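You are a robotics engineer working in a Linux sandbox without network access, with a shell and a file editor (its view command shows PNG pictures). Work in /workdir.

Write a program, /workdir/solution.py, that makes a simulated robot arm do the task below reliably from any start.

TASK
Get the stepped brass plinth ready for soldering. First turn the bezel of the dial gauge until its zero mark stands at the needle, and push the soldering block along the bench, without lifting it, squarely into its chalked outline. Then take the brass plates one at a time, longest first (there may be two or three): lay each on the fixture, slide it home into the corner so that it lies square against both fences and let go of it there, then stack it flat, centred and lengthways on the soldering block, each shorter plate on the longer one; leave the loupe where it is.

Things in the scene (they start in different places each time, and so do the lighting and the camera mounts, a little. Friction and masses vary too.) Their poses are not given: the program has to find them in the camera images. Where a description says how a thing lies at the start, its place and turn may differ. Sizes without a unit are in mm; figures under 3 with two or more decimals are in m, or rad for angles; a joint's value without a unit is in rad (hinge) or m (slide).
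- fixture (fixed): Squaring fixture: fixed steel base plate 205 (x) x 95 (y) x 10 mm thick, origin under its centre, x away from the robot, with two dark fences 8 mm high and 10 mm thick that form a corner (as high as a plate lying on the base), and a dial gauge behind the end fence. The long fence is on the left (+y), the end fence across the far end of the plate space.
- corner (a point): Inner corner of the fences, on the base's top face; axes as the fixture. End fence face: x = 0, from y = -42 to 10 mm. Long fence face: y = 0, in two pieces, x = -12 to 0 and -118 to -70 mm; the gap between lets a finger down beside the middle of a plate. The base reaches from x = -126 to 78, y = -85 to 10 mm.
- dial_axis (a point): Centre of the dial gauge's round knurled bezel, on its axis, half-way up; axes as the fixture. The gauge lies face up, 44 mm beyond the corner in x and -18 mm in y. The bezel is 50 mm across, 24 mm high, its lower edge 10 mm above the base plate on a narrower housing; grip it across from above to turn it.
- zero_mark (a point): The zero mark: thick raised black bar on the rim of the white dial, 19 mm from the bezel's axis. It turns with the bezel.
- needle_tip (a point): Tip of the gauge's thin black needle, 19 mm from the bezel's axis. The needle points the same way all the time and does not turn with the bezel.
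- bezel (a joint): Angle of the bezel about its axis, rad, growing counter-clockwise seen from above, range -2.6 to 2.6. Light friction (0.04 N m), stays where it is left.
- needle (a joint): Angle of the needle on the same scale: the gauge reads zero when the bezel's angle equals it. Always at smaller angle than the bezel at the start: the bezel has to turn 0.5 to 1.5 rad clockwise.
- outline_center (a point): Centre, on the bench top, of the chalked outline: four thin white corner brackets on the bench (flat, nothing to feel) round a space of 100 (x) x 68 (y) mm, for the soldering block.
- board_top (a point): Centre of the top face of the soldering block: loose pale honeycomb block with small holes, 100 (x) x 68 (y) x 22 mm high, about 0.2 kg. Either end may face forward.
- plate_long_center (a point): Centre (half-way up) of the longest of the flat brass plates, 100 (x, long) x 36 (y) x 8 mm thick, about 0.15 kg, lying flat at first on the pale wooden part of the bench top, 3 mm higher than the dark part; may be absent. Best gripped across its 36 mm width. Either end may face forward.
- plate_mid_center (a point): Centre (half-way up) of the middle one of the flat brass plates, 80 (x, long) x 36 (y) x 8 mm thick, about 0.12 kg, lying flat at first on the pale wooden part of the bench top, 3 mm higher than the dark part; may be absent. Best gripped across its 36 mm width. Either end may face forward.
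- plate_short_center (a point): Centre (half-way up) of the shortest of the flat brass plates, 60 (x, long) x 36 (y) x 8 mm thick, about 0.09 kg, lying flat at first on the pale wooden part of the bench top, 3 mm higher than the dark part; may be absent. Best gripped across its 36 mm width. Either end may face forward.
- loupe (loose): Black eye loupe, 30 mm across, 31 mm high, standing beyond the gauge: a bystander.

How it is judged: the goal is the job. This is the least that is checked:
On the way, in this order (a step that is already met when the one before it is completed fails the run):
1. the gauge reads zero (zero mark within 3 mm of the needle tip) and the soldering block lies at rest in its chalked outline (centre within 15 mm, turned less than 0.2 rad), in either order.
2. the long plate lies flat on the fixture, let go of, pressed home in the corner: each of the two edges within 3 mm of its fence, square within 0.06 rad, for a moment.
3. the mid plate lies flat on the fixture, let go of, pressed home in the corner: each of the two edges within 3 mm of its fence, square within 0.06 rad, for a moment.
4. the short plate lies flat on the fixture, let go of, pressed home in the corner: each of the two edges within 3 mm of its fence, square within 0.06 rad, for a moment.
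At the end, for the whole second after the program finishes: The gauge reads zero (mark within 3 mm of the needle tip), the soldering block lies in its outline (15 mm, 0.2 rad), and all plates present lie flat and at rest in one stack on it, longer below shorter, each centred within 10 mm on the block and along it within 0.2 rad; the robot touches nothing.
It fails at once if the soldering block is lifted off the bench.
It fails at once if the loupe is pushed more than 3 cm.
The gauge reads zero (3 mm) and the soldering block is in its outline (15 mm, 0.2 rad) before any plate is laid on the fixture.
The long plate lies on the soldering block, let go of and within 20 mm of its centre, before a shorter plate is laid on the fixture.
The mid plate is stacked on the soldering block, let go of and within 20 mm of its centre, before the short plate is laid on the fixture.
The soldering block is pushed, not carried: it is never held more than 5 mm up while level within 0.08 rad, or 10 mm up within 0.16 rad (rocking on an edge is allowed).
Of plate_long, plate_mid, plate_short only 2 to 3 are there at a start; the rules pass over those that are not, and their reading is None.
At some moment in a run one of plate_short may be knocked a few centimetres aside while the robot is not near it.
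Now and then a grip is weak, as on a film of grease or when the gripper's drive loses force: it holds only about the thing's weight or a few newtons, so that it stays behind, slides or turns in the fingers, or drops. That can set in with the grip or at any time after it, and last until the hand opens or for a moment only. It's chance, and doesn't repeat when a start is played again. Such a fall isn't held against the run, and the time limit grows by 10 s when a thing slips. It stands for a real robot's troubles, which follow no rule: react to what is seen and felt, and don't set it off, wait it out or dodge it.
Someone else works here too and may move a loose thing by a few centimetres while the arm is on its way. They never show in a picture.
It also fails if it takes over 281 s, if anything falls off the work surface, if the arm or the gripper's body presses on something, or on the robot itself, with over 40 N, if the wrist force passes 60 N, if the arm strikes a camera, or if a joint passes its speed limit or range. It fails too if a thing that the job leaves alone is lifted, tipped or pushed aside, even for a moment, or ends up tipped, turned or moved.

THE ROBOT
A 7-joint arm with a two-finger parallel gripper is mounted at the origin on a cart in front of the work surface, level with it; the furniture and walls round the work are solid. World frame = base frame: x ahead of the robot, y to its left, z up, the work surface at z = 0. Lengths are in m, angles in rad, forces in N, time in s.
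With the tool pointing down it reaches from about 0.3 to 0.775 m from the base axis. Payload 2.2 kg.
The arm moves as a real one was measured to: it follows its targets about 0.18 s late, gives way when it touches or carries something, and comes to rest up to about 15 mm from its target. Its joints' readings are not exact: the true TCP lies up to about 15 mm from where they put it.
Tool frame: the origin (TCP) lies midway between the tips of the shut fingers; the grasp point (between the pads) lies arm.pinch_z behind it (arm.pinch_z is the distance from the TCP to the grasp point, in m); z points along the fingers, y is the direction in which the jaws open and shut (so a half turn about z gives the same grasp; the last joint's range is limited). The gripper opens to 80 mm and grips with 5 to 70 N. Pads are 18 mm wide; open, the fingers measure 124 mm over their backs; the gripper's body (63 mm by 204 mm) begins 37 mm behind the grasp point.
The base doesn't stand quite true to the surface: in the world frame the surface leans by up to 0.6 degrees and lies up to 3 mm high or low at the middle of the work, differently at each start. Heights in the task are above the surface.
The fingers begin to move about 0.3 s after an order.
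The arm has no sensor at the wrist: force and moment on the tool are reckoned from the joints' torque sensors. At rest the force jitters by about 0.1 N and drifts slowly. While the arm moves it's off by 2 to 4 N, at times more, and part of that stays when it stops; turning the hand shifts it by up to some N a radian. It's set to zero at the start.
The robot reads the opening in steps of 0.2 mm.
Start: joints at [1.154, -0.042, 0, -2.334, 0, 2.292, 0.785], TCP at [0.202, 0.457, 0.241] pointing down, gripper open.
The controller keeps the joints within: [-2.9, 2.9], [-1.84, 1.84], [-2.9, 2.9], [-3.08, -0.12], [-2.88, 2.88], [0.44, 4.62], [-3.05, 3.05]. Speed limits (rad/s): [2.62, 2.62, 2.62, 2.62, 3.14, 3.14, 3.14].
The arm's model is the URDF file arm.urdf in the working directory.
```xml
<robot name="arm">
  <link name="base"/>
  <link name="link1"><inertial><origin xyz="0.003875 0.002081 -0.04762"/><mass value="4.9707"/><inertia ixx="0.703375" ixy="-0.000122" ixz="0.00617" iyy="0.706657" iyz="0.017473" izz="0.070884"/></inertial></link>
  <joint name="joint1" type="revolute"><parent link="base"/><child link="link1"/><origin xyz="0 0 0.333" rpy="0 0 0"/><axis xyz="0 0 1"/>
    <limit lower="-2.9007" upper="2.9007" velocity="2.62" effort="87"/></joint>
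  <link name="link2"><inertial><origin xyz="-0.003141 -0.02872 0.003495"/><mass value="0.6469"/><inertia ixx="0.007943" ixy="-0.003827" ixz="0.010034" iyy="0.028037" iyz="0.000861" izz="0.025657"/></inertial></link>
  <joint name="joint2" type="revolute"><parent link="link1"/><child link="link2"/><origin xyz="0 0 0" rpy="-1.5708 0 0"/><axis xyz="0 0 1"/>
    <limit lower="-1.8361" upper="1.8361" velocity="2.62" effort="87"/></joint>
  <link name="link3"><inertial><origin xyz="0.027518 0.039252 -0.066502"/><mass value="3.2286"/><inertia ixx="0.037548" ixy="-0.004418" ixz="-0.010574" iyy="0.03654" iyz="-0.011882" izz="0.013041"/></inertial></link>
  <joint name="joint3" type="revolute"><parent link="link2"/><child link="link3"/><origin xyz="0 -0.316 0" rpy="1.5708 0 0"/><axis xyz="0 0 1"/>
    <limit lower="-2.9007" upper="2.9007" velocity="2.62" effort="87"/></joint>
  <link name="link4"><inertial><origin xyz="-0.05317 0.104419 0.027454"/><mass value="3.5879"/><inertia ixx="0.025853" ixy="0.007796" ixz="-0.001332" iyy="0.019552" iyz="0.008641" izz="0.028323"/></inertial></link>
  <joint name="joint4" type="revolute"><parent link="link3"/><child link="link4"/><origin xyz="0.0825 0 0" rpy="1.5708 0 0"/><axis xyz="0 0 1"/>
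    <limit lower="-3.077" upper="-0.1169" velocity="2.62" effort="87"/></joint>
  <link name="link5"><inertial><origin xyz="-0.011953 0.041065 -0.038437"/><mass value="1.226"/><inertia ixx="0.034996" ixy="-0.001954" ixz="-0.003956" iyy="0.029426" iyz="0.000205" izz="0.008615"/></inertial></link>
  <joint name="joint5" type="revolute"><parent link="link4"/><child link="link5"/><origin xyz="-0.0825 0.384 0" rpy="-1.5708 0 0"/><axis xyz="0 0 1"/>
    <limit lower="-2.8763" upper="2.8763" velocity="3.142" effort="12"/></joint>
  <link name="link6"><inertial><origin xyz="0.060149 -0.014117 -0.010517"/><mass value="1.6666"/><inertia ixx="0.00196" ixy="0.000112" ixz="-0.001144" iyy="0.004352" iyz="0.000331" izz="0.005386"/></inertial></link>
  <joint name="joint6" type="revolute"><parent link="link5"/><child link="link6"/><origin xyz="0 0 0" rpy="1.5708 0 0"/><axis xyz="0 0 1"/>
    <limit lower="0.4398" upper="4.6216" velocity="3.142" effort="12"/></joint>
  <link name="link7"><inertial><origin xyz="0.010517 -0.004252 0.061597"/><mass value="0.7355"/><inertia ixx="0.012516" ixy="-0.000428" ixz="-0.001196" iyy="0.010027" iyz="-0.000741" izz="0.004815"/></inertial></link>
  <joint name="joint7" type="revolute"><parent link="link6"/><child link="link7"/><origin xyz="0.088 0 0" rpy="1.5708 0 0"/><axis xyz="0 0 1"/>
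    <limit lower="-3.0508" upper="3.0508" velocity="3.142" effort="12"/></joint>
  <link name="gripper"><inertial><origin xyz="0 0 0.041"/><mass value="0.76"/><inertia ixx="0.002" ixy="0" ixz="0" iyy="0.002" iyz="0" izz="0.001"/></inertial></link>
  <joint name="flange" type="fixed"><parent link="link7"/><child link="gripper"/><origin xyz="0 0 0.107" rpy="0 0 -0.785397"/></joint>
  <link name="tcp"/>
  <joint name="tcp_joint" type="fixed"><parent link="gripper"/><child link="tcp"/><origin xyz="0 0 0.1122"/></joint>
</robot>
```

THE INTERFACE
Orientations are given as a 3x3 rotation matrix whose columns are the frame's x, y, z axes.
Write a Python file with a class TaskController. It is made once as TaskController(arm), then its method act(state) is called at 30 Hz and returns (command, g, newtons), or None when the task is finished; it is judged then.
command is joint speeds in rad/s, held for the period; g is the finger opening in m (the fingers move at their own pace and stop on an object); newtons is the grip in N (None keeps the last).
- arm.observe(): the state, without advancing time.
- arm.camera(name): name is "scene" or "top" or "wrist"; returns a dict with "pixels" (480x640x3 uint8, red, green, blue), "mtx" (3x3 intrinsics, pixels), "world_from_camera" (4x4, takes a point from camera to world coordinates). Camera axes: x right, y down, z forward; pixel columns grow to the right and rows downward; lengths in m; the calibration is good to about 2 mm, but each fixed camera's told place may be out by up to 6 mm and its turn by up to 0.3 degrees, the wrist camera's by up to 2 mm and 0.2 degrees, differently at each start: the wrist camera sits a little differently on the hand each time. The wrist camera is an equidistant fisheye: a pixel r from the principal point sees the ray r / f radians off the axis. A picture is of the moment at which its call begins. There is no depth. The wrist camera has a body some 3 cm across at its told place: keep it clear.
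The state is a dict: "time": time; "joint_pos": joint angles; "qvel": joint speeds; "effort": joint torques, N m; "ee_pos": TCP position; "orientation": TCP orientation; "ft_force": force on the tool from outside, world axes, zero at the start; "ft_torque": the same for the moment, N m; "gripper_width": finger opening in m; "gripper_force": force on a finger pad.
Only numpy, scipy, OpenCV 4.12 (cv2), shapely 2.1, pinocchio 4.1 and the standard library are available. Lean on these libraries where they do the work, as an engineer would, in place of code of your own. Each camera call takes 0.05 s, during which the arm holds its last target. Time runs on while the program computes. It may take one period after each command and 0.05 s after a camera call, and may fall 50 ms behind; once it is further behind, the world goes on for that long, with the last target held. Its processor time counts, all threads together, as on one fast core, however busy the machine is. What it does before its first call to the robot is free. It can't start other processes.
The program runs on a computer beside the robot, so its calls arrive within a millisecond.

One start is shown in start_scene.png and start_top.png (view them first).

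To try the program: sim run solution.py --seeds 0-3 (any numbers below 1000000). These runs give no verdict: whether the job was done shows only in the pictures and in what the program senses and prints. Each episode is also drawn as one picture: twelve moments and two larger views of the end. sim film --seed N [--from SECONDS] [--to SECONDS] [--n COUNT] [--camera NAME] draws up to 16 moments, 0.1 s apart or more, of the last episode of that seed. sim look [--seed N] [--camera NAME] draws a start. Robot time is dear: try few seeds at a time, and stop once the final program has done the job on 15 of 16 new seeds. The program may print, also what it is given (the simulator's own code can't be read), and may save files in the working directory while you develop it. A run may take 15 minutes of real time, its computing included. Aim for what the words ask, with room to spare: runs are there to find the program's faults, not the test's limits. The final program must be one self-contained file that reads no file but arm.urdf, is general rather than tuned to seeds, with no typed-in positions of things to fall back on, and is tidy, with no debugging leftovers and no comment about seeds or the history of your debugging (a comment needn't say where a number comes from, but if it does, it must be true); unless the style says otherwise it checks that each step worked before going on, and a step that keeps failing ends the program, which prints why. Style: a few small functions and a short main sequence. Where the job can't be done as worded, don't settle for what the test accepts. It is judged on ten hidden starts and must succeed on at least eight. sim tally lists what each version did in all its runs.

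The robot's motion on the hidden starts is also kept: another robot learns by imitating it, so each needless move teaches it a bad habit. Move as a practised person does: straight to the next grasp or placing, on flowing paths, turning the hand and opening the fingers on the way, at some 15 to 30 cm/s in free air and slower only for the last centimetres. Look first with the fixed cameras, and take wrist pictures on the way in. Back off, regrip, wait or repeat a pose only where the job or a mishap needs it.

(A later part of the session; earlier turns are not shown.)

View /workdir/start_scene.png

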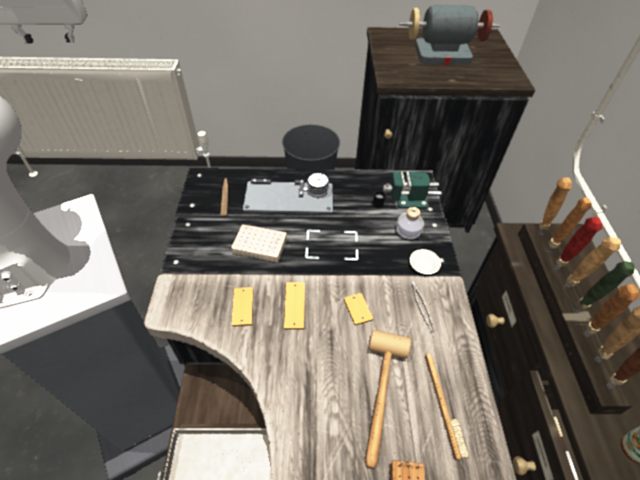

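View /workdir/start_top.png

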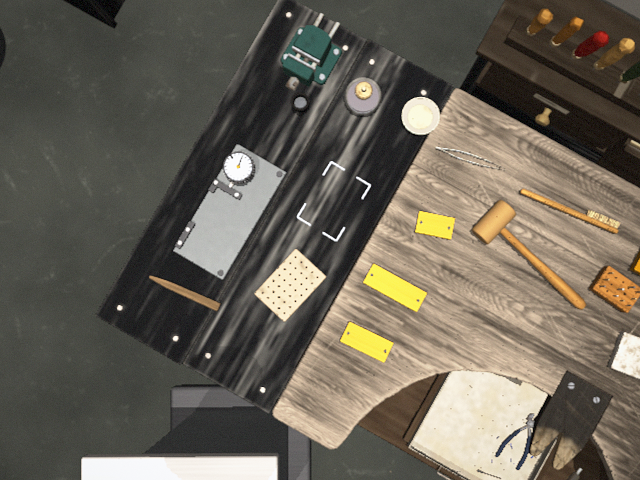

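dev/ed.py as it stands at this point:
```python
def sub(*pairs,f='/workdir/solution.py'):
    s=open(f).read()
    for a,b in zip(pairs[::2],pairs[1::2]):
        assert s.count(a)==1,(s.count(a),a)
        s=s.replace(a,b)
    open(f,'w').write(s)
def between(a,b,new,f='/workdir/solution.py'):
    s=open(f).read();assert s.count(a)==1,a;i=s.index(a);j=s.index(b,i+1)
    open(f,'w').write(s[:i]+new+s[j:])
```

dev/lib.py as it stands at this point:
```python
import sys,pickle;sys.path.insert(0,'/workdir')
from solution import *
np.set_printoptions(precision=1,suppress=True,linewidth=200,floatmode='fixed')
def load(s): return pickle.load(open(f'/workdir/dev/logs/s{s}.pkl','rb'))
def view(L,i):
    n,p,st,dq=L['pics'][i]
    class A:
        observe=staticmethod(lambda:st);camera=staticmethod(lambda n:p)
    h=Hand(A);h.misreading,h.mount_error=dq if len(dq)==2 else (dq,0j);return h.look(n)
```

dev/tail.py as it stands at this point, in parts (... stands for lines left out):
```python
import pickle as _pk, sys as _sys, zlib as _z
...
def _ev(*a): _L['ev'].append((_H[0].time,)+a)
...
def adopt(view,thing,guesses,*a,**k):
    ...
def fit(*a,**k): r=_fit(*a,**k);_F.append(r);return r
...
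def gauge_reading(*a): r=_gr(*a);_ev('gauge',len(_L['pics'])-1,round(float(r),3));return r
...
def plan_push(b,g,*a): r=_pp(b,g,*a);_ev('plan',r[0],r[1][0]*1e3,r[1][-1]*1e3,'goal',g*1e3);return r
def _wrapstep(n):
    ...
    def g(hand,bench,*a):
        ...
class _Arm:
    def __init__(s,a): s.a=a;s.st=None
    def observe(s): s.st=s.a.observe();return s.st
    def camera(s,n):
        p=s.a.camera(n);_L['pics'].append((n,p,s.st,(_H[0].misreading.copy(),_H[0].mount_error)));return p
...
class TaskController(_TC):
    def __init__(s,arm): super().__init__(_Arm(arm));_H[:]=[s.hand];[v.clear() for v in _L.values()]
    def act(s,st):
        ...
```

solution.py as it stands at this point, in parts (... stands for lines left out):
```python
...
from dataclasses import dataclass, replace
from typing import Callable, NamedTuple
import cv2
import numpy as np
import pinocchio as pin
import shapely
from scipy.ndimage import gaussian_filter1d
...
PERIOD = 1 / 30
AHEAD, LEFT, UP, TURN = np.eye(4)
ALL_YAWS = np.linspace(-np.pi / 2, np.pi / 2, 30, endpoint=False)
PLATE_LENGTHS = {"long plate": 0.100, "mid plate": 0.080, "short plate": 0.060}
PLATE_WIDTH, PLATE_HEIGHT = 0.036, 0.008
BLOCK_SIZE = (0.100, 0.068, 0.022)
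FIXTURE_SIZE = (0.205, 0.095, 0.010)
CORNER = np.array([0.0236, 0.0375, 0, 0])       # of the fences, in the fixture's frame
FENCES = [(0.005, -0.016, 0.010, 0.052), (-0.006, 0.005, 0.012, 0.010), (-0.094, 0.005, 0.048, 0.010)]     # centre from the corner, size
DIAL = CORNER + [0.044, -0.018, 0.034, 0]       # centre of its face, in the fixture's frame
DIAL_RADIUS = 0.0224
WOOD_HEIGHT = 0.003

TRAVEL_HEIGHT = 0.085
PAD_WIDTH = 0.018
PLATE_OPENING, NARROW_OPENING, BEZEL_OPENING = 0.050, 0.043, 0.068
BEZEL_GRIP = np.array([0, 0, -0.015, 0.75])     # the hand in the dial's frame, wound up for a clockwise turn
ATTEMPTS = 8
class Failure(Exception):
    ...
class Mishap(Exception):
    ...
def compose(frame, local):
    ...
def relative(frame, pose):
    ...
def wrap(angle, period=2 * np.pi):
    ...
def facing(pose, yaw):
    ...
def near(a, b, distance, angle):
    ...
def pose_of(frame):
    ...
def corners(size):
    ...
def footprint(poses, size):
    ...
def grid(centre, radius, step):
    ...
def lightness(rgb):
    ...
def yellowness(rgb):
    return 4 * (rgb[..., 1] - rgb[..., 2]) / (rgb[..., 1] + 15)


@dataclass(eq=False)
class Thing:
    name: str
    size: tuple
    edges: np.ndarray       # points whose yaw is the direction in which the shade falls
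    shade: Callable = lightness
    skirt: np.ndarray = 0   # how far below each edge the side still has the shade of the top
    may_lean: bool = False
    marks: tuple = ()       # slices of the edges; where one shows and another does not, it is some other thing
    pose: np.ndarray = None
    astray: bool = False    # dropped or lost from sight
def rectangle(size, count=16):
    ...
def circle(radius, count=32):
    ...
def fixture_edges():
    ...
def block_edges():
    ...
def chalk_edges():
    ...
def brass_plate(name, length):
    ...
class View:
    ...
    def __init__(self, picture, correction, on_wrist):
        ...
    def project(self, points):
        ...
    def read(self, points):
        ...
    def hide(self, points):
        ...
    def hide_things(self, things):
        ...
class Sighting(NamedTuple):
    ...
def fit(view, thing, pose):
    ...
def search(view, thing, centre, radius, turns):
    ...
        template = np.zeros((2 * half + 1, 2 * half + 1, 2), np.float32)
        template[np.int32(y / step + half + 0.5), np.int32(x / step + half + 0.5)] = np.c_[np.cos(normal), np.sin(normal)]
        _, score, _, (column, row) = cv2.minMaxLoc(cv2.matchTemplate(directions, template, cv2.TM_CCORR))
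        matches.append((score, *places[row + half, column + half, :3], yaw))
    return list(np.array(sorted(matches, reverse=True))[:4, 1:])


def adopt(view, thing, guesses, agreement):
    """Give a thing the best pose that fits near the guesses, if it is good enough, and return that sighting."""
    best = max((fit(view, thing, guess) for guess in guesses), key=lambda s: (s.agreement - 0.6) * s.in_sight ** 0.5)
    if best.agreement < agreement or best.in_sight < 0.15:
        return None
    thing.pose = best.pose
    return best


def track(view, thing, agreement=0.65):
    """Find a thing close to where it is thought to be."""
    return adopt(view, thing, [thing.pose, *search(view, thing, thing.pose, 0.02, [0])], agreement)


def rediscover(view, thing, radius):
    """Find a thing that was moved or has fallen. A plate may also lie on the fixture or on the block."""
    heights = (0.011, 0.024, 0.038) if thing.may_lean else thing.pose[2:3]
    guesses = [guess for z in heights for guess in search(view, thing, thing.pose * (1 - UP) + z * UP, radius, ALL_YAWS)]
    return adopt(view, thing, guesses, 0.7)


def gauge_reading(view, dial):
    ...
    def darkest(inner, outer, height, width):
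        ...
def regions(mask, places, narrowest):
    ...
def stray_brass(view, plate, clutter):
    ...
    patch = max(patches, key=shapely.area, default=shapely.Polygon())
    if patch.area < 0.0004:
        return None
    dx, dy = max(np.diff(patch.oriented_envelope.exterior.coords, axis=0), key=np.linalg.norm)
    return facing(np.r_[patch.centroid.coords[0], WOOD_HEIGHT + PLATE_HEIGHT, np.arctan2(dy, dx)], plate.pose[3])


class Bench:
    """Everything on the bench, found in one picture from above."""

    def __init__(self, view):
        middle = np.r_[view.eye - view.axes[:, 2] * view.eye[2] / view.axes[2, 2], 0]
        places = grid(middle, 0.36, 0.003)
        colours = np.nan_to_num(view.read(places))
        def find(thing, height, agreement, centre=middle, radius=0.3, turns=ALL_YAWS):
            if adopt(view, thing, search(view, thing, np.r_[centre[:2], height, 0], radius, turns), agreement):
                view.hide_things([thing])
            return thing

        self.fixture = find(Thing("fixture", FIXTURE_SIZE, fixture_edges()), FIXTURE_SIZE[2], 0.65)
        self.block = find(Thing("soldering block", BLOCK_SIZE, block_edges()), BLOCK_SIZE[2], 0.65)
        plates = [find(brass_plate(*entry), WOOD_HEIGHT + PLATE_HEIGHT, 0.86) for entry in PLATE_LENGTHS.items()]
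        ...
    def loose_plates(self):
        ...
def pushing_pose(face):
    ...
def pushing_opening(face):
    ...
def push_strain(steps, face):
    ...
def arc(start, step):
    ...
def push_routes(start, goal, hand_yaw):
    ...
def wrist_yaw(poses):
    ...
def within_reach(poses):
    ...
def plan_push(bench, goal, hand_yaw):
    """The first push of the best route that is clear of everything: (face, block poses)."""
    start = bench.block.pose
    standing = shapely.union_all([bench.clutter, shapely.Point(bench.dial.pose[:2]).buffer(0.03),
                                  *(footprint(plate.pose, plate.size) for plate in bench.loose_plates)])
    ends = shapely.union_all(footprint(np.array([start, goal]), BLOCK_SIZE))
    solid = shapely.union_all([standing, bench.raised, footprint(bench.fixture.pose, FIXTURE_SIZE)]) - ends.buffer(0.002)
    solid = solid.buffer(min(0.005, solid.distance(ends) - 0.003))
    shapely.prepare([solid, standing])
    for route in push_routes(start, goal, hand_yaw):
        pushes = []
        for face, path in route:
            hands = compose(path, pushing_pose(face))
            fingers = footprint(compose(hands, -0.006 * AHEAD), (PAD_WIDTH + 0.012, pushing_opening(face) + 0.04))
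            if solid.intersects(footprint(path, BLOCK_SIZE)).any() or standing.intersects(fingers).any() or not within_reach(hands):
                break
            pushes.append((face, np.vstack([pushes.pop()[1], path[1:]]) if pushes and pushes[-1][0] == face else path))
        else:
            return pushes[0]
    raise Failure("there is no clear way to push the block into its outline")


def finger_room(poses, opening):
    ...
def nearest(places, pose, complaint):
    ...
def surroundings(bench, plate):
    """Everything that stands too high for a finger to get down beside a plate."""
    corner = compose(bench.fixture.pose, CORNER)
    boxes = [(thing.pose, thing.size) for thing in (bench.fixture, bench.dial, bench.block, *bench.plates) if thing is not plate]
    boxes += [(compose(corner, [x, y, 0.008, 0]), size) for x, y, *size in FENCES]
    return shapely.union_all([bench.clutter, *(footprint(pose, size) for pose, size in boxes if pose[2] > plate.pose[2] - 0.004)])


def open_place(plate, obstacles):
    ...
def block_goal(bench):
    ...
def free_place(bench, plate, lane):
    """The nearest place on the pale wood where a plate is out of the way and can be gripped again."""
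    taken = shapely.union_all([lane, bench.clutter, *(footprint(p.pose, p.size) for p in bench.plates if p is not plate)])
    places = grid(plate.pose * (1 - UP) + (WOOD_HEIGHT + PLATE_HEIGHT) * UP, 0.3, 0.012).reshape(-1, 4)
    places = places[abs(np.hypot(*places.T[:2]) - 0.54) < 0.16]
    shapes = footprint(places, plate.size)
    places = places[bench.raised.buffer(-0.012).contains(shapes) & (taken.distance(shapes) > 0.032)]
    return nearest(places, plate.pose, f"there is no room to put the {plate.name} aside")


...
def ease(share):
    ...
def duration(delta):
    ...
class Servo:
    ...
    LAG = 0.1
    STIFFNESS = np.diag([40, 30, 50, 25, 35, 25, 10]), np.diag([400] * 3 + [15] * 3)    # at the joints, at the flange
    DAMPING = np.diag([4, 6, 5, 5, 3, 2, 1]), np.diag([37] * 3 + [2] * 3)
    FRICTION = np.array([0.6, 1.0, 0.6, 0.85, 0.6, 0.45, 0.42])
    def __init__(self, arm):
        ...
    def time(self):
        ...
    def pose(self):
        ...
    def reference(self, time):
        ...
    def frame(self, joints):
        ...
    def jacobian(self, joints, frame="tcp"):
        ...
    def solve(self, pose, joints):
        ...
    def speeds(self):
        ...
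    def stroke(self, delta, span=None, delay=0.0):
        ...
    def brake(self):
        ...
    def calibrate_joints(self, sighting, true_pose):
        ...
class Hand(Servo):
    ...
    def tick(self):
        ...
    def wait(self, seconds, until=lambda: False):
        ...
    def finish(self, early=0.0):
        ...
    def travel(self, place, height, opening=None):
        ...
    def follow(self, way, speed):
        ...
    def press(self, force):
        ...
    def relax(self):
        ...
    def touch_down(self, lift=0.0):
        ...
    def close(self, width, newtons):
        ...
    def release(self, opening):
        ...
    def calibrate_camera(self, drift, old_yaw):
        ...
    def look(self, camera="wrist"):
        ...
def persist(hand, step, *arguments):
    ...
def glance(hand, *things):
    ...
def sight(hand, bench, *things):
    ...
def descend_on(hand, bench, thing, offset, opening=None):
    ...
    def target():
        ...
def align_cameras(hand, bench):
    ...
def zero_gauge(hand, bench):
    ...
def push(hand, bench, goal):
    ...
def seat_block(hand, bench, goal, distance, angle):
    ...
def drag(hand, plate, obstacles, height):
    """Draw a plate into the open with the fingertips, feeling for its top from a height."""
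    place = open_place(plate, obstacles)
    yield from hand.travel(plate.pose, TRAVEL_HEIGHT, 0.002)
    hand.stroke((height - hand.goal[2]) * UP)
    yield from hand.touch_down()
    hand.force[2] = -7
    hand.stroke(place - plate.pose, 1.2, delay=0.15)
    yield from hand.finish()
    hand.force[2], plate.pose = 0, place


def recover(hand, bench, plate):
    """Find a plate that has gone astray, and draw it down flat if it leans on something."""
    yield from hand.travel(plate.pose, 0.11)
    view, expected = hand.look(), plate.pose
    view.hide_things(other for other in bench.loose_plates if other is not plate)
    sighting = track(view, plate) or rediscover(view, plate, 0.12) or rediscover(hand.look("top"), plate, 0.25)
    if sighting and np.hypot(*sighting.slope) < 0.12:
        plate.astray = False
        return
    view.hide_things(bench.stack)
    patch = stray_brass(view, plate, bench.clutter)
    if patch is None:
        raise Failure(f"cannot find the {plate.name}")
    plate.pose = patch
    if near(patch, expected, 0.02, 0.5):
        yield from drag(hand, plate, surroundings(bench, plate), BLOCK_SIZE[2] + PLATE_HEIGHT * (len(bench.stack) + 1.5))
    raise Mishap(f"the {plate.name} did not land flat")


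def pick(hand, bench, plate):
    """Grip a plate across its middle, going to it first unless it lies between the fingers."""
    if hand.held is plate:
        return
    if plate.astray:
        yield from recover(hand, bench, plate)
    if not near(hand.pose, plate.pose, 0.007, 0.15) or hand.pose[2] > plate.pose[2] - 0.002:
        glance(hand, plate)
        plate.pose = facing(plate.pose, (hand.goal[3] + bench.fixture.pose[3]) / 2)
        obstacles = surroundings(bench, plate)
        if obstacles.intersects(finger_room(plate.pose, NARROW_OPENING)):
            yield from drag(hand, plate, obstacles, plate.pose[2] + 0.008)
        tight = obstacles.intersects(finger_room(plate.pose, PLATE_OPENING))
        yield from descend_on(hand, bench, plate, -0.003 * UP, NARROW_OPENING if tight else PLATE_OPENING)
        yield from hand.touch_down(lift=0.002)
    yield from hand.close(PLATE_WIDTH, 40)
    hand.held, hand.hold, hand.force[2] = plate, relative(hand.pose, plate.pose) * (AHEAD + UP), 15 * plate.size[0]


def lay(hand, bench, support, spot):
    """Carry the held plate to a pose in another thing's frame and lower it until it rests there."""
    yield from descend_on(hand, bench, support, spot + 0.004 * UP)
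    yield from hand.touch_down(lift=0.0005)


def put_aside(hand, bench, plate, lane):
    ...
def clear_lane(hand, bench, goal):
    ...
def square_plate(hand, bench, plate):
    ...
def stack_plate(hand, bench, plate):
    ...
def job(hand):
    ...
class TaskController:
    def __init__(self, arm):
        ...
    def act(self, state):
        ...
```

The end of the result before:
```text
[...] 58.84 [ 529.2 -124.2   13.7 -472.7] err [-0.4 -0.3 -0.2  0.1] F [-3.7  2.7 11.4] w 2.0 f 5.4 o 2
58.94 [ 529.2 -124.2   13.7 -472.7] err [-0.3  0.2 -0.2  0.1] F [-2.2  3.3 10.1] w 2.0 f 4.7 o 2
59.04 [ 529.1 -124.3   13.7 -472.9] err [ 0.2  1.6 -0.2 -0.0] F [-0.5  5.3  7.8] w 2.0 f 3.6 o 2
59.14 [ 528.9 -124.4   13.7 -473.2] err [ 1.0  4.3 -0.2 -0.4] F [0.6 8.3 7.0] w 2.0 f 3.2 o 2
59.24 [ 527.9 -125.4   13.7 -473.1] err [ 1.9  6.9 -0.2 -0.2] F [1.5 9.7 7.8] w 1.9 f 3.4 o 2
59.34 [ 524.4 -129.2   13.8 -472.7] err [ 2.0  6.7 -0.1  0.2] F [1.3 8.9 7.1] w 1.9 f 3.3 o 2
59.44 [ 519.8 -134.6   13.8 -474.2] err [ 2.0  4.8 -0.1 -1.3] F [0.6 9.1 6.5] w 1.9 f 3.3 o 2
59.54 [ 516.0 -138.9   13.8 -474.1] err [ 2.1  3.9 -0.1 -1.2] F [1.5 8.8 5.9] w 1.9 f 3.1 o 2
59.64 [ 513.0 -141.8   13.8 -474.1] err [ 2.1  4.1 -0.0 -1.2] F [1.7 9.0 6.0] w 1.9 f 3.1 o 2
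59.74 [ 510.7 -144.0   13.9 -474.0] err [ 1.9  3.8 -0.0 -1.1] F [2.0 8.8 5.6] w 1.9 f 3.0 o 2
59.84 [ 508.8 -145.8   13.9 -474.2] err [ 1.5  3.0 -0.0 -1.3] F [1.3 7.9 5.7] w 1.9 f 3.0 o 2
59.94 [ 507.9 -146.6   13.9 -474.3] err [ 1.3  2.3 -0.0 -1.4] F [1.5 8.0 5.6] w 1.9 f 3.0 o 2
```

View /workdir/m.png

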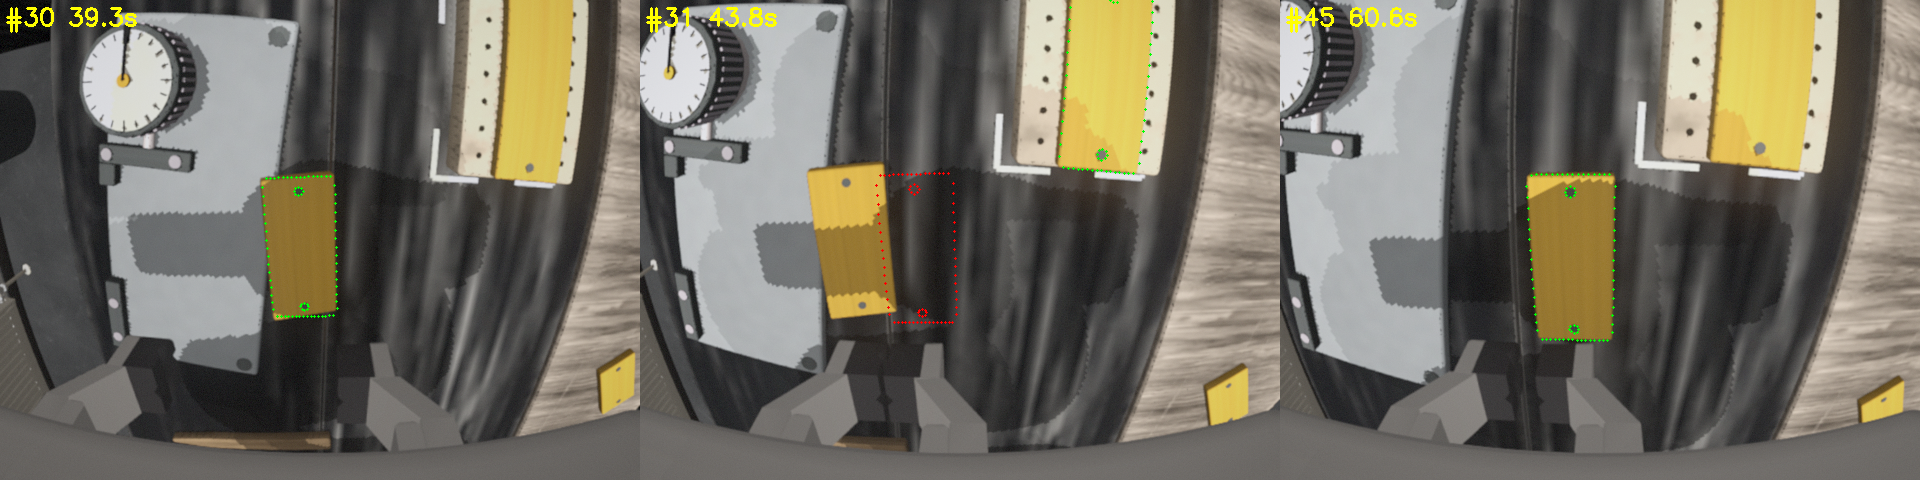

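```bash
cd /workdir/dev && python3 - <<'E'
from ed import *
between('def adopt(','def track(','''def adopt(view, thing, guesses, agreement, in_sight=0.15):
    """Give a thing the best pose that fits near the guesses, if any is good enough, and return that sighting."""
    good = [s for s in (fit(view, thing, guess) for guess in guesses) if s.agreement >= agreement and s.in_sight >= in_sight]
    best = max(good, key=lambda s: (s.agreement - 0.6) * s.in_sight ** 0.5, default=None)
    if best:
        thing.pose, thing.lean = best.pose, np.hypot(*best.slope)
    return best


''')
sub('    astray: bool','    lean: float = 0.0\n    astray: bool',
'''    heights = (0.011, 0.024, 0.038) if thing.may_lean else thing.pose[2:3]
''','''    heights, in_sight = ((0.011, 0.024, 0.038), 0.75) if thing.name in PLATE_LENGTHS else (thing.pose[2:3], 0.3)
''','guesses, 0.7)','guesses, 0.7, in_sight)',
'''    sighting = track(view, plate) or rediscover(view, plate, 0.12) or rediscover(hand.look("top"), plate, 0.25)
    if sighting and np.hypot(*sighting.slope) < 0.12:
''','''    if track(view, plate, 0.8) or rediscover(view, plate, 0.12) or rediscover(hand.look("top"), plate, 0.25):
''','flat if it leans on something','flat if it leans too steeply to be made out',
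'''    return shapely.union_all([bench.clutter, *(footprint(pose, size) for pose, size in boxes if pose[2] > plate.pose[2] - 0.004)])
''','''    shapes = [footprint(pose, size) for pose, size in boxes if pose[2] > plate.pose[2] - 0.004]
    return shapely.union_all([bench.clutter, *(shape for shape in shapes if not shapely.contains_xy(shape, *plate.pose[:2]))])
''','        if obstacles.intersects(finger_room(plate.pose, NARROW','        if plate.lean < 0.12 and obstacles.intersects(finger_room(plate.pose, NARROW',
'spot + 0.004 * UP)','spot + (0.003 + hand.held.lean * hand.held.size[0] / 2) * UP)',
'''    hand.stroke(place - plate.pose, 1.2, delay=0.15)''','''    hand.stroke(place - plate.pose - 0.004 * UP, 1.2, delay=0.15)''')
sub("_L['pics'].append((n,p,","_L['pics'].append((n,p if len(_L['pics'])<64 else dict(p,pixels=_L['pics'][0][1]['pixels']),",f='tail.py')
E
cd ..; sed -n '/^# -* motion/,$p' solution.py
```

```text
# ---------------------------------------------------------------- motion

def ease(share):
    share = np.clip(share, 0, 1)
    return share ** 3 * (10 - 15 * share + 6 * share ** 2)


def duration(delta):
    return 0.5 + max(np.linalg.norm(delta[:3]) / 0.24, abs(delta[3]) / 1.2)


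class Servo:
    """Leads the TCP along a sum of smooth strokes, making up for the arm's lag and friction."""

    LAG = 0.1
    STIFFNESS = np.diag([40, 30, 50, 25, 35, 25, 10]), np.diag([400] * 3 + [15] * 3)    # at the joints, at the flange
    DAMPING = np.diag([4, 6, 5, 5, 3, 2, 1]), np.diag([37] * 3 + [2] * 3)
    FRICTION = np.array([0.6, 1.0, 0.6, 0.85, 0.6, 0.45, 0.42])

    def __init__(self, arm):
        self.arm, self.model = arm, pin.buildModelFromUrdf("arm.urdf")
        self.model.armature = np.full(7, 0.07)
        self.data, self.state = self.model.createData(), arm.observe()
        self.misreading = np.zeros(7)       # true joint angles minus their readings
        self.allowance = np.zeros(7)        # the part of it that the targets have taken up so far
        self.trim = np.zeros(7)
        self.force = np.zeros(3)            # to be exerted at the TCP
        self.target = self.state["joint_pos"].copy()
        self.past = [(self.time - k * PERIOD, self.target, np.zeros(7)) for k in range(5, 0, -1)]
        self.goal, self.strokes = pose_of(self.frame(self.target)), []

    @property
    def time(self):
        return self.state["time"]

    @property
    def pose(self):
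        pose = pose_of(self.frame(self.state["joint_pos"] + self.misreading))
        return np.r_[pose[:3], wrist_yaw(pose)]

    def reference(self, time):
        return self.goal - sum(delta * (1 - ease((time - start) / span)) for delta, start, span in self.strokes)

    def frame(self, joints):
        pin.framesForwardKinematics(self.model, self.data, joints)
        return self.data.oMf[self.model.getFrameId("tcp")].homogeneous

    def jacobian(self, joints, frame="tcp"):
        return pin.computeFrameJacobian(self.model, self.data, joints, self.model.getFrameId(frame), pin.LOCAL_WORLD_ALIGNED)

    def solve(self, pose, joints):
        """Inverse kinematics, with the elbow kept upright."""
        axes = pin.rpy.rpyToMatrix(np.pi, 0, pose[3])
        for _ in range(3):
            now = self.frame(joints)
            error = np.r_[pose[:3] - now[:3, 3], pin.log3(axes @ now[:3, :3].T), -joints[2]]
            joints = joints + np.linalg.solve(np.vstack([self.jacobian(joints), np.eye(7)[2]]), error)
        return joints

    def speeds(self):
        """Joint speeds for this period, towards the target that makes the springy arm follow the reference."""
        lost = max(self.time - self.past[-1][0] - 0.1, 0)       # strokes wait out a long computation
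        self.strokes = [(delta, start + lost, span) for delta, start, span in self.strokes if start + lost + span > self.time]
        before, joints, after = (self.solve(self.reference(self.time + k * PERIOD), self.past[-1][1]) for k in (-1, 0, 1))
        rate, acceleration = (after - before) / (2 * PERIOD), (after - 2 * joints + before) / PERIOD ** 2
        self.past = self.past[1:] + [(self.time, joints, rate)]
        self.allowance += 0.1 * (self.misreading - self.allowance)
        times, *history = map(np.array, zip(*self.past))
        due, due_rate = ([np.interp(self.time - self.LAG, times, joint) for joint in values.T] for values in history)
        error, rate_error = due - self.allowance - self.state["joint_pos"], due_rate - self.state["qvel"]
        jacobian = self.jacobian(joints, "gripper")
        stiffness, damping = (own + jacobian.T @ flange @ jacobian for own, flange in (self.STIFFNESS, self.DAMPING))
        self.trim = np.clip(self.trim + 2.5 * PERIOD * stiffness @ np.clip(error, -0.005, 0.005), -2.5, 2.5)
        torque = (pin.crba(self.model, self.data, joints) @ acceleration + damping @ (rate + 0.8 * rate_error)
                  + 0.8 * stiffness @ error + self.FRICTION * np.tanh(rate / 0.01 + error / 0.002) + self.trim
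                  + self.jacobian(joints)[:3].T @ self.force)
        wanted = np.clip(joints - self.allowance + np.linalg.solve(stiffness, torque),
                         self.model.lowerPositionLimit + 0.02, self.model.upperPositionLimit - 0.02)
        speeds = np.clip((wanted - self.target) / PERIOD, -0.85 * self.model.velocityLimit, 0.85 * self.model.velocityLimit)
        self.target = self.target + speeds * PERIOD
        return speeds

    def stroke(self, delta, span=None, delay=0.0):
        """Add a smooth displacement to whatever motion is under way."""
        self.strokes.append((delta, self.time + delay, span or duration(delta)))
        self.goal = self.goal + delta

    def brake(self):
        """Give up the strokes under way and run out smoothly."""
        here = self.reference(self.time)
        run_out = (self.reference(self.time + PERIOD) - here) / PERIOD * 0.16
        self.goal, self.strokes = here + run_out, [(2 * run_out, self.time - 0.3, 0.6)]

    def calibrate_joints(self, sighting, true_pose):
        """Blame the joints' readings for how far a sighting of a level thing is off."""
        turn = np.r_[-sighting.slope[1], sighting.slope[0], true_pose[3] - sighting.pose[3]]
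        shift = (true_pose - sighting.pose)[:3] + np.cross(turn, (self.pose - sighting.pose)[:3])
        self.misreading += np.linalg.pinv(self.jacobian(self.state["joint_pos"])) @ np.r_[shift, turn]


class Hand(Servo):
    """The arm's skills: moving, feeling, gripping and looking."""

    opening, grip = 0.08, 40
    held, hold = None, np.zeros(4)      # the plate in the fingers and its pose in the hand's frame
    mount_error = 0j                    # of the wrist camera, ahead + 1j * left
    usual_lift = 0.0                    # running mean of the upward force on the hand

    def tick(self):
        yield self.speeds(), self.opening, self.grip
        self.usual_lift += 0.04 * (self.state["ft_force"][2] - self.usual_lift)
        if self.held and self.state["gripper_width"] < PLATE_WIDTH - 0.004:
            lost, self.held = self.held, None
            lost.pose[2], lost.astray = min(lost.pose[2], WOOD_HEIGHT + PLATE_HEIGHT), True
            raise Mishap(f"the {lost.name} slipped out of the fingers")
        if self.held:
            self.held.pose = compose(self.pose, self.hold)

    def wait(self, seconds, until=lambda: False):
        end = self.time + seconds
        while self.time < end and not until():
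            yield from self.tick()

    def finish(self, early=0.0):
        """Run until the strokes under way have this long left."""
        while any(start + span - early > self.time for _, start, span in self.strokes):
            yield from self.tick()

    def travel(self, place, height, opening=None):
        """Rise and cross to above a place in one sweep, setting the fingers on the way; returns shortly before arriving."""
        rise = (height - self.goal[2]) * UP
        self.stroke((np.r_[place[:3], wrist_yaw(place)] - self.goal) * (1 - UP), delay=0.4 * duration(rise) if rise[2] > 0.02 else 0)
        self.stroke(rise, None if rise[2] > 0 else self.strokes[-1][2])
        yield from self.wait(0.25)
        self.opening = opening or self.opening
        yield from self.finish(early=0.18)

    def follow(self, way, speed):
        """Move through a row of poses without stopping."""
        lengths = np.r_[0, np.linalg.norm(np.diff(way, axis=0) * [1, 1, 1, 0.05], axis=1).cumsum()]
        marks = lengths[-1] * ease(np.linspace(0, 1, int((0.7 + lengths[-1] / speed) / PERIOD)))
        for step in np.diff([np.interp(marks, lengths, axis) for axis in way.T]).T:
            self.stroke(step, 0.3)
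            yield from self.tick()
        yield from self.finish(early=0.1)

    def press(self, force):
        """Lean on something with a force that builds up and is then let off."""
        for share in np.r_[np.linspace(0, 1, 9), np.ones(8)]:
            self.force[:2] = share * force[:2]
            yield from self.tick()
        self.force[:] = 0

    def relax(self):
        """Stop straining against whatever the hand touches."""
        self.trim[:] = 0
        self.stroke((self.pose - self.goal) * (1 - TURN), 0.3)

    def touch_down(self, lift=0.0):
        """Let a descent run out slowly until the fingers, or what they hold, meet something."""
        yield from self.finish(early=0.12)
        lowest = self.goal[2] - 0.04
        while self.state["ft_force"][2] - self.usual_lift < 2.5:
            if self.goal[2] < lowest:
                raise Mishap("the hand felt nothing under it")
            self.stroke(-0.014 * PERIOD * UP, 3 * PERIOD)
            yield from self.tick()
        self.stroke((self.pose[2] + lift - self.goal[2]) * UP, 0.3)

    def close(self, width, newtons):
        self.opening, self.grip = 0.0, newtons
        yield from self.wait(0.4)
        yield from self.wait(0.8, lambda: self.state["gripper_force"] > 0.7 * newtons)
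        if abs(self.state["gripper_width"] - width) > 0.004:
            raise Mishap("the fingers did not close on what they should")
        if self.state["gripper_force"] < 0.5 * newtons:
            raise Mishap("the grip is weak")

    def release(self, opening):
        self.held, self.hold, self.force, self.opening = None, np.zeros(4), np.zeros(3), opening
        yield from self.wait(1.5, lambda: self.state["gripper_width"] > opening - 0.003)

    def calibrate_camera(self, drift, old_yaw):
        """Blame the wrist camera's mount for how far a fixed thing seemed to drift while the hand turned."""
        before, after = np.exp(1j * old_yaw), np.exp(1j * self.pose[3])
        if abs(after - before) > 0.4 and not self.mount_error:
            self.mount_error = complex(*drift[:2]) / (after - before)
            shift = self.mount_error * before       # this much was wrongly blamed on the joints
            self.misreading += np.linalg.pinv(self.jacobian(self.state["joint_pos"]))[:, :2] @ [shift.real, shift.imag]

    def look(self, camera="wrist"):
        state, picture = self.arm.observe(), self.arm.camera(camera)
        if camera != "wrist":
            return View(picture, np.eye(4), False)
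        frame = self.frame(state["joint_pos"] + self.misreading)
        view = View(picture, frame @ np.linalg.inv(self.frame(state["joint_pos"])), True)
        view.eye -= frame[:3, :2] @ [self.mount_error.real, -self.mount_error.imag]
        view.pixels[425:] = np.nan      # the gripper's body
        finger = np.array([[x, state["gripper_width"] / 2 + y, z, 0] for x in (-0.012, 0.012)
                           for y, z in ((-0.002, 0), (0.014, 0), (0.03, 0.045), (-0.002, 0.045))])
        for side in (1, -1):
            view.hide(compose(pose_of(frame), finger * [1, side, 1, 1]))
        return view


# ---------------------------------------------------------------- the job

def persist(hand, step, *arguments):
    """Run a step, beginning it again after a mishap."""
    for _ in range(ATTEMPTS):
        try:
            return (yield from step(hand, *arguments))
        except Mishap as mishap:
            reason = str(mishap)
            print(f"{hand.time:.1f} s: {reason}")
            hand.brake()
            if not hand.held and not hand.opening:
                yield from hand.release(max(PLATE_OPENING, hand.state["gripper_width"] + 0.014))
    raise Failure(f"gave up after {ATTEMPTS} attempts: {reason}")


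def glance(hand, *things):
    """Before setting out, see from above whether things have moved. The arm may hide them."""
    view = hand.look("top")
    for thing in things:
        adopt(view, thing, search(view, thing, thing.pose, 0.06, np.linspace(-0.5, 0.5, 11)), 0.9)


def sight(hand, bench, *things):
    """Update the poses of things, and how the plate in the fingers is held, from a wrist picture."""
    view = hand.look()
    if hand.held and track(view, hand.held, 0.92):
        hand.hold = relative(hand.pose, hand.held.pose) * (AHEAD + UP)
    for level, plate in enumerate(bench.stack, 1):
        plate.pose = bench.block.pose + level * PLATE_HEIGHT * UP
    for thing in things:
        view.hide_things(set(bench.loose_plates if thing in bench.plates else bench.plates) - {thing})
        if not track(view, thing):
            thing.astray = not rediscover(view, thing, 0.1)
            raise Mishap(f"lost sight of the {thing.name}" if thing.astray else f"the {thing.name} is not where it was")


def descend_on(hand, bench, thing, offset, opening=None):
    """Bring the hand, or the plate in it, down to a pose in a thing's frame, looking twice on the way."""
    def target():
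        pose = compose(thing.pose, offset - hand.hold)
        return np.r_[pose[:3], wrist_yaw(pose)]

    yield from hand.travel(target(), max(TRAVEL_HEIGHT, target()[2] + 0.04), opening)
    for leeway in (0.02, 0.006):
        sight(hand, bench, thing)
        if not near(target(), hand.goal, leeway, 10 * leeway):
            raise Mishap(f"the {thing.name} is not where it was")
        hand.stroke((target() - hand.goal) * (1 - UP), 0.45)
        hand.stroke((target() - hand.goal) * UP)
        yield from hand.finish(early=0.45)
    yield from hand.finish(early=0.12)


def align_cameras(hand, bench):
    """Fly in over the fixture and make the wrist camera agree with the top camera about it."""
    surveyed, fixture = bench.fixture.pose, replace(bench.fixture, may_lean=True)
    yield from hand.travel(compose(surveyed, [0.01, 0.01, 0, BEZEL_GRIP[3]]), 0.14, BEZEL_OPENING)
    view = hand.look()
    if not adopt(view, fixture, [search(view, fixture, surveyed + z * UP, 0.04, [0])[0] for z in (-0.012, 0, 0.012)], 0.62):
        raise Mishap("the wrist camera does not see the fixture")
    hand.calibrate_joints(fit(view, fixture, fixture.pose), surveyed)


def zero_gauge(hand, bench):
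    """Grip the bezel and turn its mark onto the needle."""
    dial = bench.dial
    if hand.goal[2] > dial.pose[2]:
        hand.stroke(compose(dial.pose, BEZEL_GRIP + 0.045 * UP) - hand.goal)
        yield from hand.finish(early=0.3)
    reading = gauge_reading(hand.look(), dial)
    hand.stroke(compose(dial.pose, BEZEL_GRIP) - hand.goal)
    yield from hand.finish(early=0.2)
    yield from hand.close(dial.size[0], 20)
    for _ in range(2):
        axis, yaw = dial.pose, hand.pose[3]
        hand.stroke(-reading * TURN)
        yield from hand.finish()
        reading = gauge_reading(hand.look(), dial)
        hand.calibrate_camera(dial.pose - axis, yaw)
        if not 0.05 < abs(reading) < 0.3:
            break
    hand.relax()
    yield from hand.release(BEZEL_OPENING)
    if abs(gauge_reading(hand.look(), dial)) > 0.08:
        raise Mishap("the gauge does not read zero")


def push(hand, bench, goal):
    """Push the block once, with both fingertips on one face so that it follows the hand's turning."""
    block = bench.block
    face, path = plan_push(bench, goal, hand.goal[3])
    yield from descend_on(hand, bench, block, compose(pushing_pose(face), -0.008 * AHEAD), pushing_opening(face))
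    path += np.linspace(block.pose - path[0], (block.pose - path[0]) * UP, len(path))
    way = np.vstack([hand.goal, compose(path, pushing_pose(face))])
    way[:, 3] = np.unwrap(way[:, 3])
    yield from hand.follow(way, 0.09)
    hand.stroke(compose(hand.goal, -0.008 * AHEAD) - hand.goal, 0.35)
    yield from hand.wait(hand.LAG)
    block.pose = path[-1]
    sight(hand, bench, block)


def seat_block(hand, bench, goal, distance, angle):
    for _ in range(ATTEMPTS):
        if near(bench.block.pose, goal, distance, angle):
            return
        glance(hand, bench.block, *bench.loose_plates)
        yield from clear_lane(hand, bench, goal)
        yield from push(hand, bench, goal)
    raise Failure("the block will not go into its outline")


def drag(hand, plate, obstacles, height):
    """Draw a plate into the open with the fingertips, feeling for its top from a height."""
    place = open_place(plate, obstacles)
    yield from hand.travel(plate.pose, TRAVEL_HEIGHT, 0.002)
    hand.stroke((height - hand.goal[2]) * UP)
    yield from hand.touch_down()
    hand.force[2] = -7
    hand.stroke(place - plate.pose - 0.004 * UP, 1.2, delay=0.15)
    yield from hand.finish()
    hand.force[2], plate.pose = 0, place


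def recover(hand, bench, plate):
    """Find a plate that has gone astray, and draw it down flat if it leans too steeply to be made out."""
    yield from hand.travel(plate.pose, 0.11)
    view, expected = hand.look(), plate.pose
    view.hide_things(other for other in bench.loose_plates if other is not plate)
    if track(view, plate, 0.8) or rediscover(view, plate, 0.12) or rediscover(hand.look("top"), plate, 0.25):
        plate.astray = False
        return
    view.hide_things(bench.stack)
    patch = stray_brass(view, plate, bench.clutter)
    if patch is None:
        raise Failure(f"cannot find the {plate.name}")
    plate.pose = patch
    if near(patch, expected, 0.02, 0.5):
        yield from drag(hand, plate, surroundings(bench, plate), BLOCK_SIZE[2] + PLATE_HEIGHT * (len(bench.stack) + 1.5))
    raise Mishap(f"the {plate.name} did not land flat")


def pick(hand, bench, plate):
    """Grip a plate across its middle, going to it first unless it lies between the fingers."""
    if hand.held is plate:
        return
    if plate.astray:
        yield from recover(hand, bench, plate)
    if not near(hand.pose, plate.pose, 0.007, 0.15) or hand.pose[2] > plate.pose[2] - 0.002:
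        glance(hand, plate)
        plate.pose = facing(plate.pose, (hand.goal[3] + bench.fixture.pose[3]) / 2)
        obstacles = surroundings(bench, plate)
        if plate.lean < 0.12 and obstacles.intersects(finger_room(plate.pose, NARROW_OPENING)):
            yield from drag(hand, plate, obstacles, plate.pose[2] + 0.008)
        tight = obstacles.intersects(finger_room(plate.pose, PLATE_OPENING))
        yield from descend_on(hand, bench, plate, -0.003 * UP, NARROW_OPENING if tight else PLATE_OPENING)
        yield from hand.touch_down(lift=0.002)
    yield from hand.close(PLATE_WIDTH, 40)
    hand.held, hand.hold, hand.force[2] = plate, relative(hand.pose, plate.pose) * (AHEAD + UP), 15 * plate.size[0]


def lay(hand, bench, support, spot):
    """Carry the held plate to a pose in another thing's frame and lower it until it rests there."""
    yield from descend_on(hand, bench, support, spot + (0.003 + hand.held.lean * hand.held.size[0] / 2) * UP)
    yield from hand.touch_down(lift=0.0005)


def put_aside(hand, bench, plate, lane):
    yield from pick(hand, bench, plate)
    place = compose(free_place(bench, plate, lane), 0.008 * UP - hand.hold)
    yield from hand.travel(place, 0.06)
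    hand.stroke((place - hand.goal) * UP)
    yield from hand.touch_down()
    yield from hand.release(PLATE_OPENING)
    sight(hand, bench, plate)


def clear_lane(hand, bench, goal):
    """Move any plate that lies in the block's way, or that the block would box in."""
    seat = footprint(goal, BLOCK_SIZE)
    lane = (seat | footprint(bench.block.pose, BLOCK_SIZE)).convex_hull
    for plate in bench.loose_plates:
        if lane.distance(footprint(plate.pose, plate.size)) < 0.003 or seat.intersects(finger_room(plate.pose, PLATE_OPENING)):
            yield from persist(hand, put_aside, bench, plate, lane)


def square_plate(hand, bench, plate):
    """Lay a plate on the fixture, slide it home against both fences and let go of it."""
    fixture, inward = bench.fixture, AHEAD + LEFT
    home = CORNER + [-plate.size[0] / 2, -PLATE_WIDTH / 2, PLATE_HEIGHT, 0]
    yield from pick(hand, bench, plate)
    if np.any(abs(relative(fixture.pose, plate.pose) - home) > [0.01, 0.01, 0.003, 0.15]):
        yield from lay(hand, bench, fixture, home - 0.006 * inward)
    hand.stroke((compose(fixture.pose, home - hand.hold + 0.002 * inward) - hand.goal) * (1 - UP), 0.7)
    yield from hand.finish(early=0.2)
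    yield from hand.press(compose(fixture.pose * TURN, 6 * inward))
    hand.relax()
    yield from hand.release(PLATE_OPENING)
    sight(hand, bench, plate, fixture)
    if np.any(abs(relative(fixture.pose, plate.pose) - home) > [0.0025, 0.002, 0.004, 0.03]):
        raise Mishap(f"the {plate.name} does not lie home in the corner")


def stack_plate(hand, bench, plate):
    """Lay a plate centred and lengthways on top of the block's stack."""
    block, spot = bench.block, PLATE_HEIGHT * (len(bench.stack) + 1) * UP
    block.pose = facing(block.pose, bench.fixture.pose[3])
    yield from pick(hand, bench, plate)
    hand.stroke(compose(hand.goal, -0.002 * (AHEAD + LEFT)) - hand.goal, 0.3)      # clear of the fences
    yield from lay(hand, bench, block, spot)
    yield from hand.release(PLATE_OPENING)
    top = replace(plate, skirt=np.where(plate.skirt == 0, 0, np.nan), may_lean=False)      # its sides run into the plate below
    if not track(hand.look(), top) or np.any(abs(relative(block.pose, top.pose) - spot) > [0.005, 0.005, 0.007, 0.08]):
        sight(hand, bench, plate)
        raise Mishap(f"the {plate.name} does not lie centred on the block")
    bench.stack.append(plate)


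def job(hand):
    bench = Bench(hand.look("top"))
    goal = block_goal(bench)
    yield from persist(hand, align_cameras, bench)
    yield from persist(hand, zero_gauge, bench)
    yield from persist(hand, seat_block, bench, goal, 0.006, 0.08)
    for plate in bench.plates:
        yield from persist(hand, square_plate, bench, plate)
        yield from persist(hand, stack_plate, bench, plate)
        yield from persist(hand, seat_block, bench, goal, 0.014, 0.15)
    hand.stroke(0.06 * UP)
    yield from hand.finish()


class TaskController:
    def __init__(self, arm):
        self.hand = Hand(arm)
        self.commands = job(self.hand)

    def act(self, state):
        self.hand.state = state
        try:
            return next(self.commands, None)
        except Failure as failure:
            print(f"Stopped: {failure}")
            return None
```

```bash
cd /workdir/dev && python3 - <<'E'
from ed import *
between('def sight(','def descend_on','''def sight(hand, bench, thing):
    """Update a thing's pose, and how the plate in the fingers is held, from a wrist picture."""
    view = hand.look()
    if hand.held and track(view, hand.held, 0.92):
        hand.hold = relative(hand.pose, hand.held.pose) * (AHEAD + UP)
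    for level, plate in enumerate(bench.stack, 1):
        plate.pose = bench.block.pose + level * PLATE_HEIGHT * UP
    view.hide_things(set(bench.loose_plates if thing in bench.plates else bench.plates) - {thing})
    if not track(view, thing):
        thing.astray = not rediscover(view, thing, 0.1)
        raise Mishap(f"lost sight of the {thing.name}" if thing.astray else f"the {thing.name} is not where it was")


''')
sub('    sight(hand, bench, plate, fixture)\n','    yield from hand.wait(0.2)\n    sight(hand, bench, plate)\n')
between('class Bench:','    @property\n    def loose','''def survey(view, thing, centre, height, agreement, radius=0.3, turns=ALL_YAWS, needed=False):
    """Look for a thing afresh, and take it out of the picture once it is found."""
    if adopt(view, thing, search(view, thing, np.r_[centre[:2], height, 0], radius, turns), agreement):
        view.hide_things([thing])
        return thing
    if needed:
        raise Failure(f"cannot see the {thing.name}")
    return None


def bystanders(view, middle):
    """What is left in the picture: (the pale wood and other bright expanses, the tools and the loupe)."""
    lens = Thing("loupe or its like", (0.03, 0.03, 0.031), circle(0.0095))
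    discs = [shapely.Point(lens.pose[:2]).buffer(0.02)
             for _ in range(3) if survey(view, lens, middle, lens.size[2], 0.7, turns=[0])]
    places = grid(middle, 0.36, 0.003)
    colours = np.nan_to_num(view.read(places))
    grey = cv2.medianBlur(np.uint8(colours.mean(2)), 5)
    pale = regions(grey > cv2.threshold(grey[grey > 0], 0, 1, cv2.THRESH_OTSU)[0], places, 11)
    tint = np.ptp(colours, axis=2) / (colours.max(2) + 40)
    tools = regions(tint > 0.33, places, 3) | (regions(tint > 0.24, places, 3) - pale.buffer(0.02))
    return pale, shapely.union_all([tools, *discs])


class Bench:
    """Everything on the bench, found in one picture from above."""

    def __init__(self, view):
        middle = np.r_[view.eye - view.axes[:, 2] * view.eye[2] / view.axes[2, 2], 0]
        self.fixture = Thing("fixture", FIXTURE_SIZE, fixture_edges())
        self.block = Thing("soldering block", BLOCK_SIZE, block_edges())
        self.outline = Thing("outline", (0.11, 0.08, 0), chalk_edges())
        for thing in (self.fixture, self.block):
            survey(view, thing, middle, thing.size[2], 0.65, needed=True)
        plates = [brass_plate(name, length) for name, length in PLATE_LENGTHS.items()]
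        self.plates = [plate for plate in plates if survey(view, plate, middle, ON_WOOD, 0.86)]
        if len(self.plates) < 2:
            raise Failure("cannot see two plates")
        survey(view, self.outline, self.block.pose, 0, 0.7, radius=0.19, needed=True)
        self.dial = Thing("dial", (0.05, 0.05, 0.024), circle(DIAL_RADIUS), pose=compose(self.fixture.pose, DIAL))
        self.pale, self.clutter = bystanders(view, middle)
        self.stack = []

''')
sub('''        view.hide_things([thing])
        return thing
    if needed:
        raise Failure(f"cannot see the {thing.name}")
    return None
''','''        view.hide_things([thing])
        return True
    if needed:
        raise Failure(f"cannot see the {thing.name}")
    return False
''')
s=open('../solution.py').read()
s=s.replace('bench.raised','bench.pale').replace('(WOOD_HEIGHT + PLATE_HEIGHT) * UP','ON_WOOD * UP').replace('WOOD_HEIGHT + PLATE_HEIGHT','ON_WOOD').replace('WOOD_HEIGHT = 0.003','ON_WOOD = 0.003 + PLATE_HEIGHT                  # the top of a plate that lies on the pale wood')
open('../solution.py','w').write(s)
E
cd ..; awk 'length>120{print NR": "$0}' solution.py; python3 -c "
import sys;sys.path.insert(0,'dev')
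from lib import *
import solution as S,inspect
src=inspect.getsource(S.gauge_reading)
for mh,nh in((.0015,.0025),(.002,.0025),(.001,.0025),(.0015,.002),(.001,.002),(.002,.003)):
  exec(src.replace('0.0015, 9','%g, 9'%mh).replace('0.0025, 7','%g, 7'%nh));o=[]
  for s in(1,4,8,12,21,52):
    L=load(s);E=[e for e in L['ev'] if e[1]=='see' and e[4]=='dial'];r=[]
    for e in E[0],E[-1]: r.append(gauge_reading(view(L,e[2]),Thing('d',(.05,.05,.02),circle(DIAL_RADIUS),pose=e[6][0])))
    t=[e[3] for e in L['ev'] if e[1]=='gauge'][0];o.append([r[0]-t,r[1]])
  print(mh,nh,*(np.array(o).T*1e3))"
```

```text
26: FENCES = [(0.005, -0.016, 0.010, 0.052), (-0.006, 0.005, 0.012, 0.010), (-0.094, 0.005, 0.048, 0.010)]     # centre from the corner, size
147:     return Thing(name, size, np.vstack([rectangle(size, 16), *pins]), yellowness, skirt, True, (slice(64, 72), slice(72, 80)))
224:         template[np.int32(y / step + half + 0.5), np.int32(x / step + half + 0.5)] = np.c_[np.cos(normal), np.sin(normal)]
232:     good = [s for s in (fit(view, thing, guess) for guess in guesses) if s.agreement >= agreement and s.in_sight >= in_sight]
247:     guesses = [guess for z in heights for guess in search(view, thing, thing.pose * (1 - UP) + z * UP, radius, ALL_YAWS)]
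269:     contours, _ = cv2.findContours(cv2.morphologyEx(np.uint8(mask), cv2.MORPH_OPEN, kernel), cv2.RETR_EXTERNAL, cv2.CHAIN_APPROX_SIMPLE)
270:     return shapely.union_all([shapely.Polygon(places[c[:, 0, 1], c[:, 0, 0], :2]).buffer(0.001).simplify(0.002) for c in contours if len(c) > 3])
368:         stops[:, 1:-1] += random.uniform(-1, 1, (count, arcs - 1, 4)) * random.uniform(0.1, 1, (count, 1, 1)) * [0.09, 0.09, 0, 1]
405:             if solid.intersects(footprint(path, BLOCK_SIZE)).any() or standing.intersects(fingers).any() or not within_reach(hands):
426:     boxes = [(thing.pose, thing.size) for thing in (bench.fixture, bench.dial, bench.block, *bench.plates) if thing is not plate]
429:     return shapely.union_all([bench.clutter, *(shape for shape in shapes if not shapely.contains_xy(shape, *plate.pose[:2]))])
435:     places = places[obstacles.distance([finger_room(places, PLATE_OPENING), footprint(places, plate.size)]).min(0) > 0.008]
438:     return nearest(places[~(obstacles - here.buffer(0.003)).intersects(swept)], plate.pose, f"the {plate.name} is boxed in")
445:     return nearest(places, bench.outline.pose, "the fixture stands on the outline, so the block cannot be pushed into it")
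450:     taken = shapely.union_all([lane, bench.clutter, *(footprint(p.pose, p.size) for p in bench.plates if p is not plate)])
506:         return pin.computeFrameJacobian(self.model, self.data, joints, self.model.getFrameId(frame), pin.LOCAL_WORLD_ALIGNED)
520:         self.strokes = [(delta, start + lost, span) for delta, start, span in self.strokes if start + lost + span > self.time]
521:         before, joints, after = (self.solve(self.reference(self.time + k * PERIOD), self.past[-1][1]) for k in (-1, 0, 1))
536:         speeds = np.clip((wanted - self.target) / PERIOD, -0.85 * self.model.velocityLimit, 0.85 * self.model.velocityLimit)
587:         """Rise and cross to above a place in one sweep, setting the fingers on the way; returns shortly before arriving."""
589:         self.stroke((np.r_[place[:3], wrist_yaw(place)] - self.goal) * (1 - UP), delay=0.4 * duration(rise) if rise[2] > 0.02 else 0)
721:     if not adopt(view, fixture, [search(view, fixture, surveyed + z * UP, 0.04, [0])[0] for z in (-0.012, 0, 0.012)], 0.62):
801:         yield from drag(hand, plate, surroundings(bench, plate), BLOCK_SIZE[2] + PLATE_HEIGHT * (len(bench.stack) + 1.5))
845:         if lane.distance(footprint(plate.pose, plate.size)) < 0.003 or seat.intersects(finger_room(plate.pose, PLATE_OPENING)):
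875:     top = replace(plate, skirt=np.where(plate.skirt == 0, 0, np.nan), may_lean=False)      # its sides run into the plate below
0.0015 0.0025 [-9.1 -0.1  0.0  8.5  0.0 -8.4] [17.5 26.2 17.5 26.2 34.9 43.6]
0.002 0.0025 [-17.8  -0.1   0.0  -0.2   0.0  -8.4] [ 0.0  8.7  0.0 17.5 17.5 26.2]
0.001 0.0025 [-9.1 -0.1  0.0  8.5  8.7  0.4] [34.9 34.9 26.2 34.9 52.4 52.4]
0.0015 0.002 [ 8.4 17.4  8.8 25.9  8.7 17.8] [-8.7  8.7 -8.7  8.7  0.0 17.5]
0.001 0.002 [ 8.4 17.4  8.8 25.9 17.5 26.6] [ 8.7 17.5  0.0 17.5 17.5 26.2]
0.002 0.003 [-26.5  -8.8  -8.7  -9.0  -8.7 -25.8] [26.2 34.9 26.2 43.6 52.4 52.4]
```

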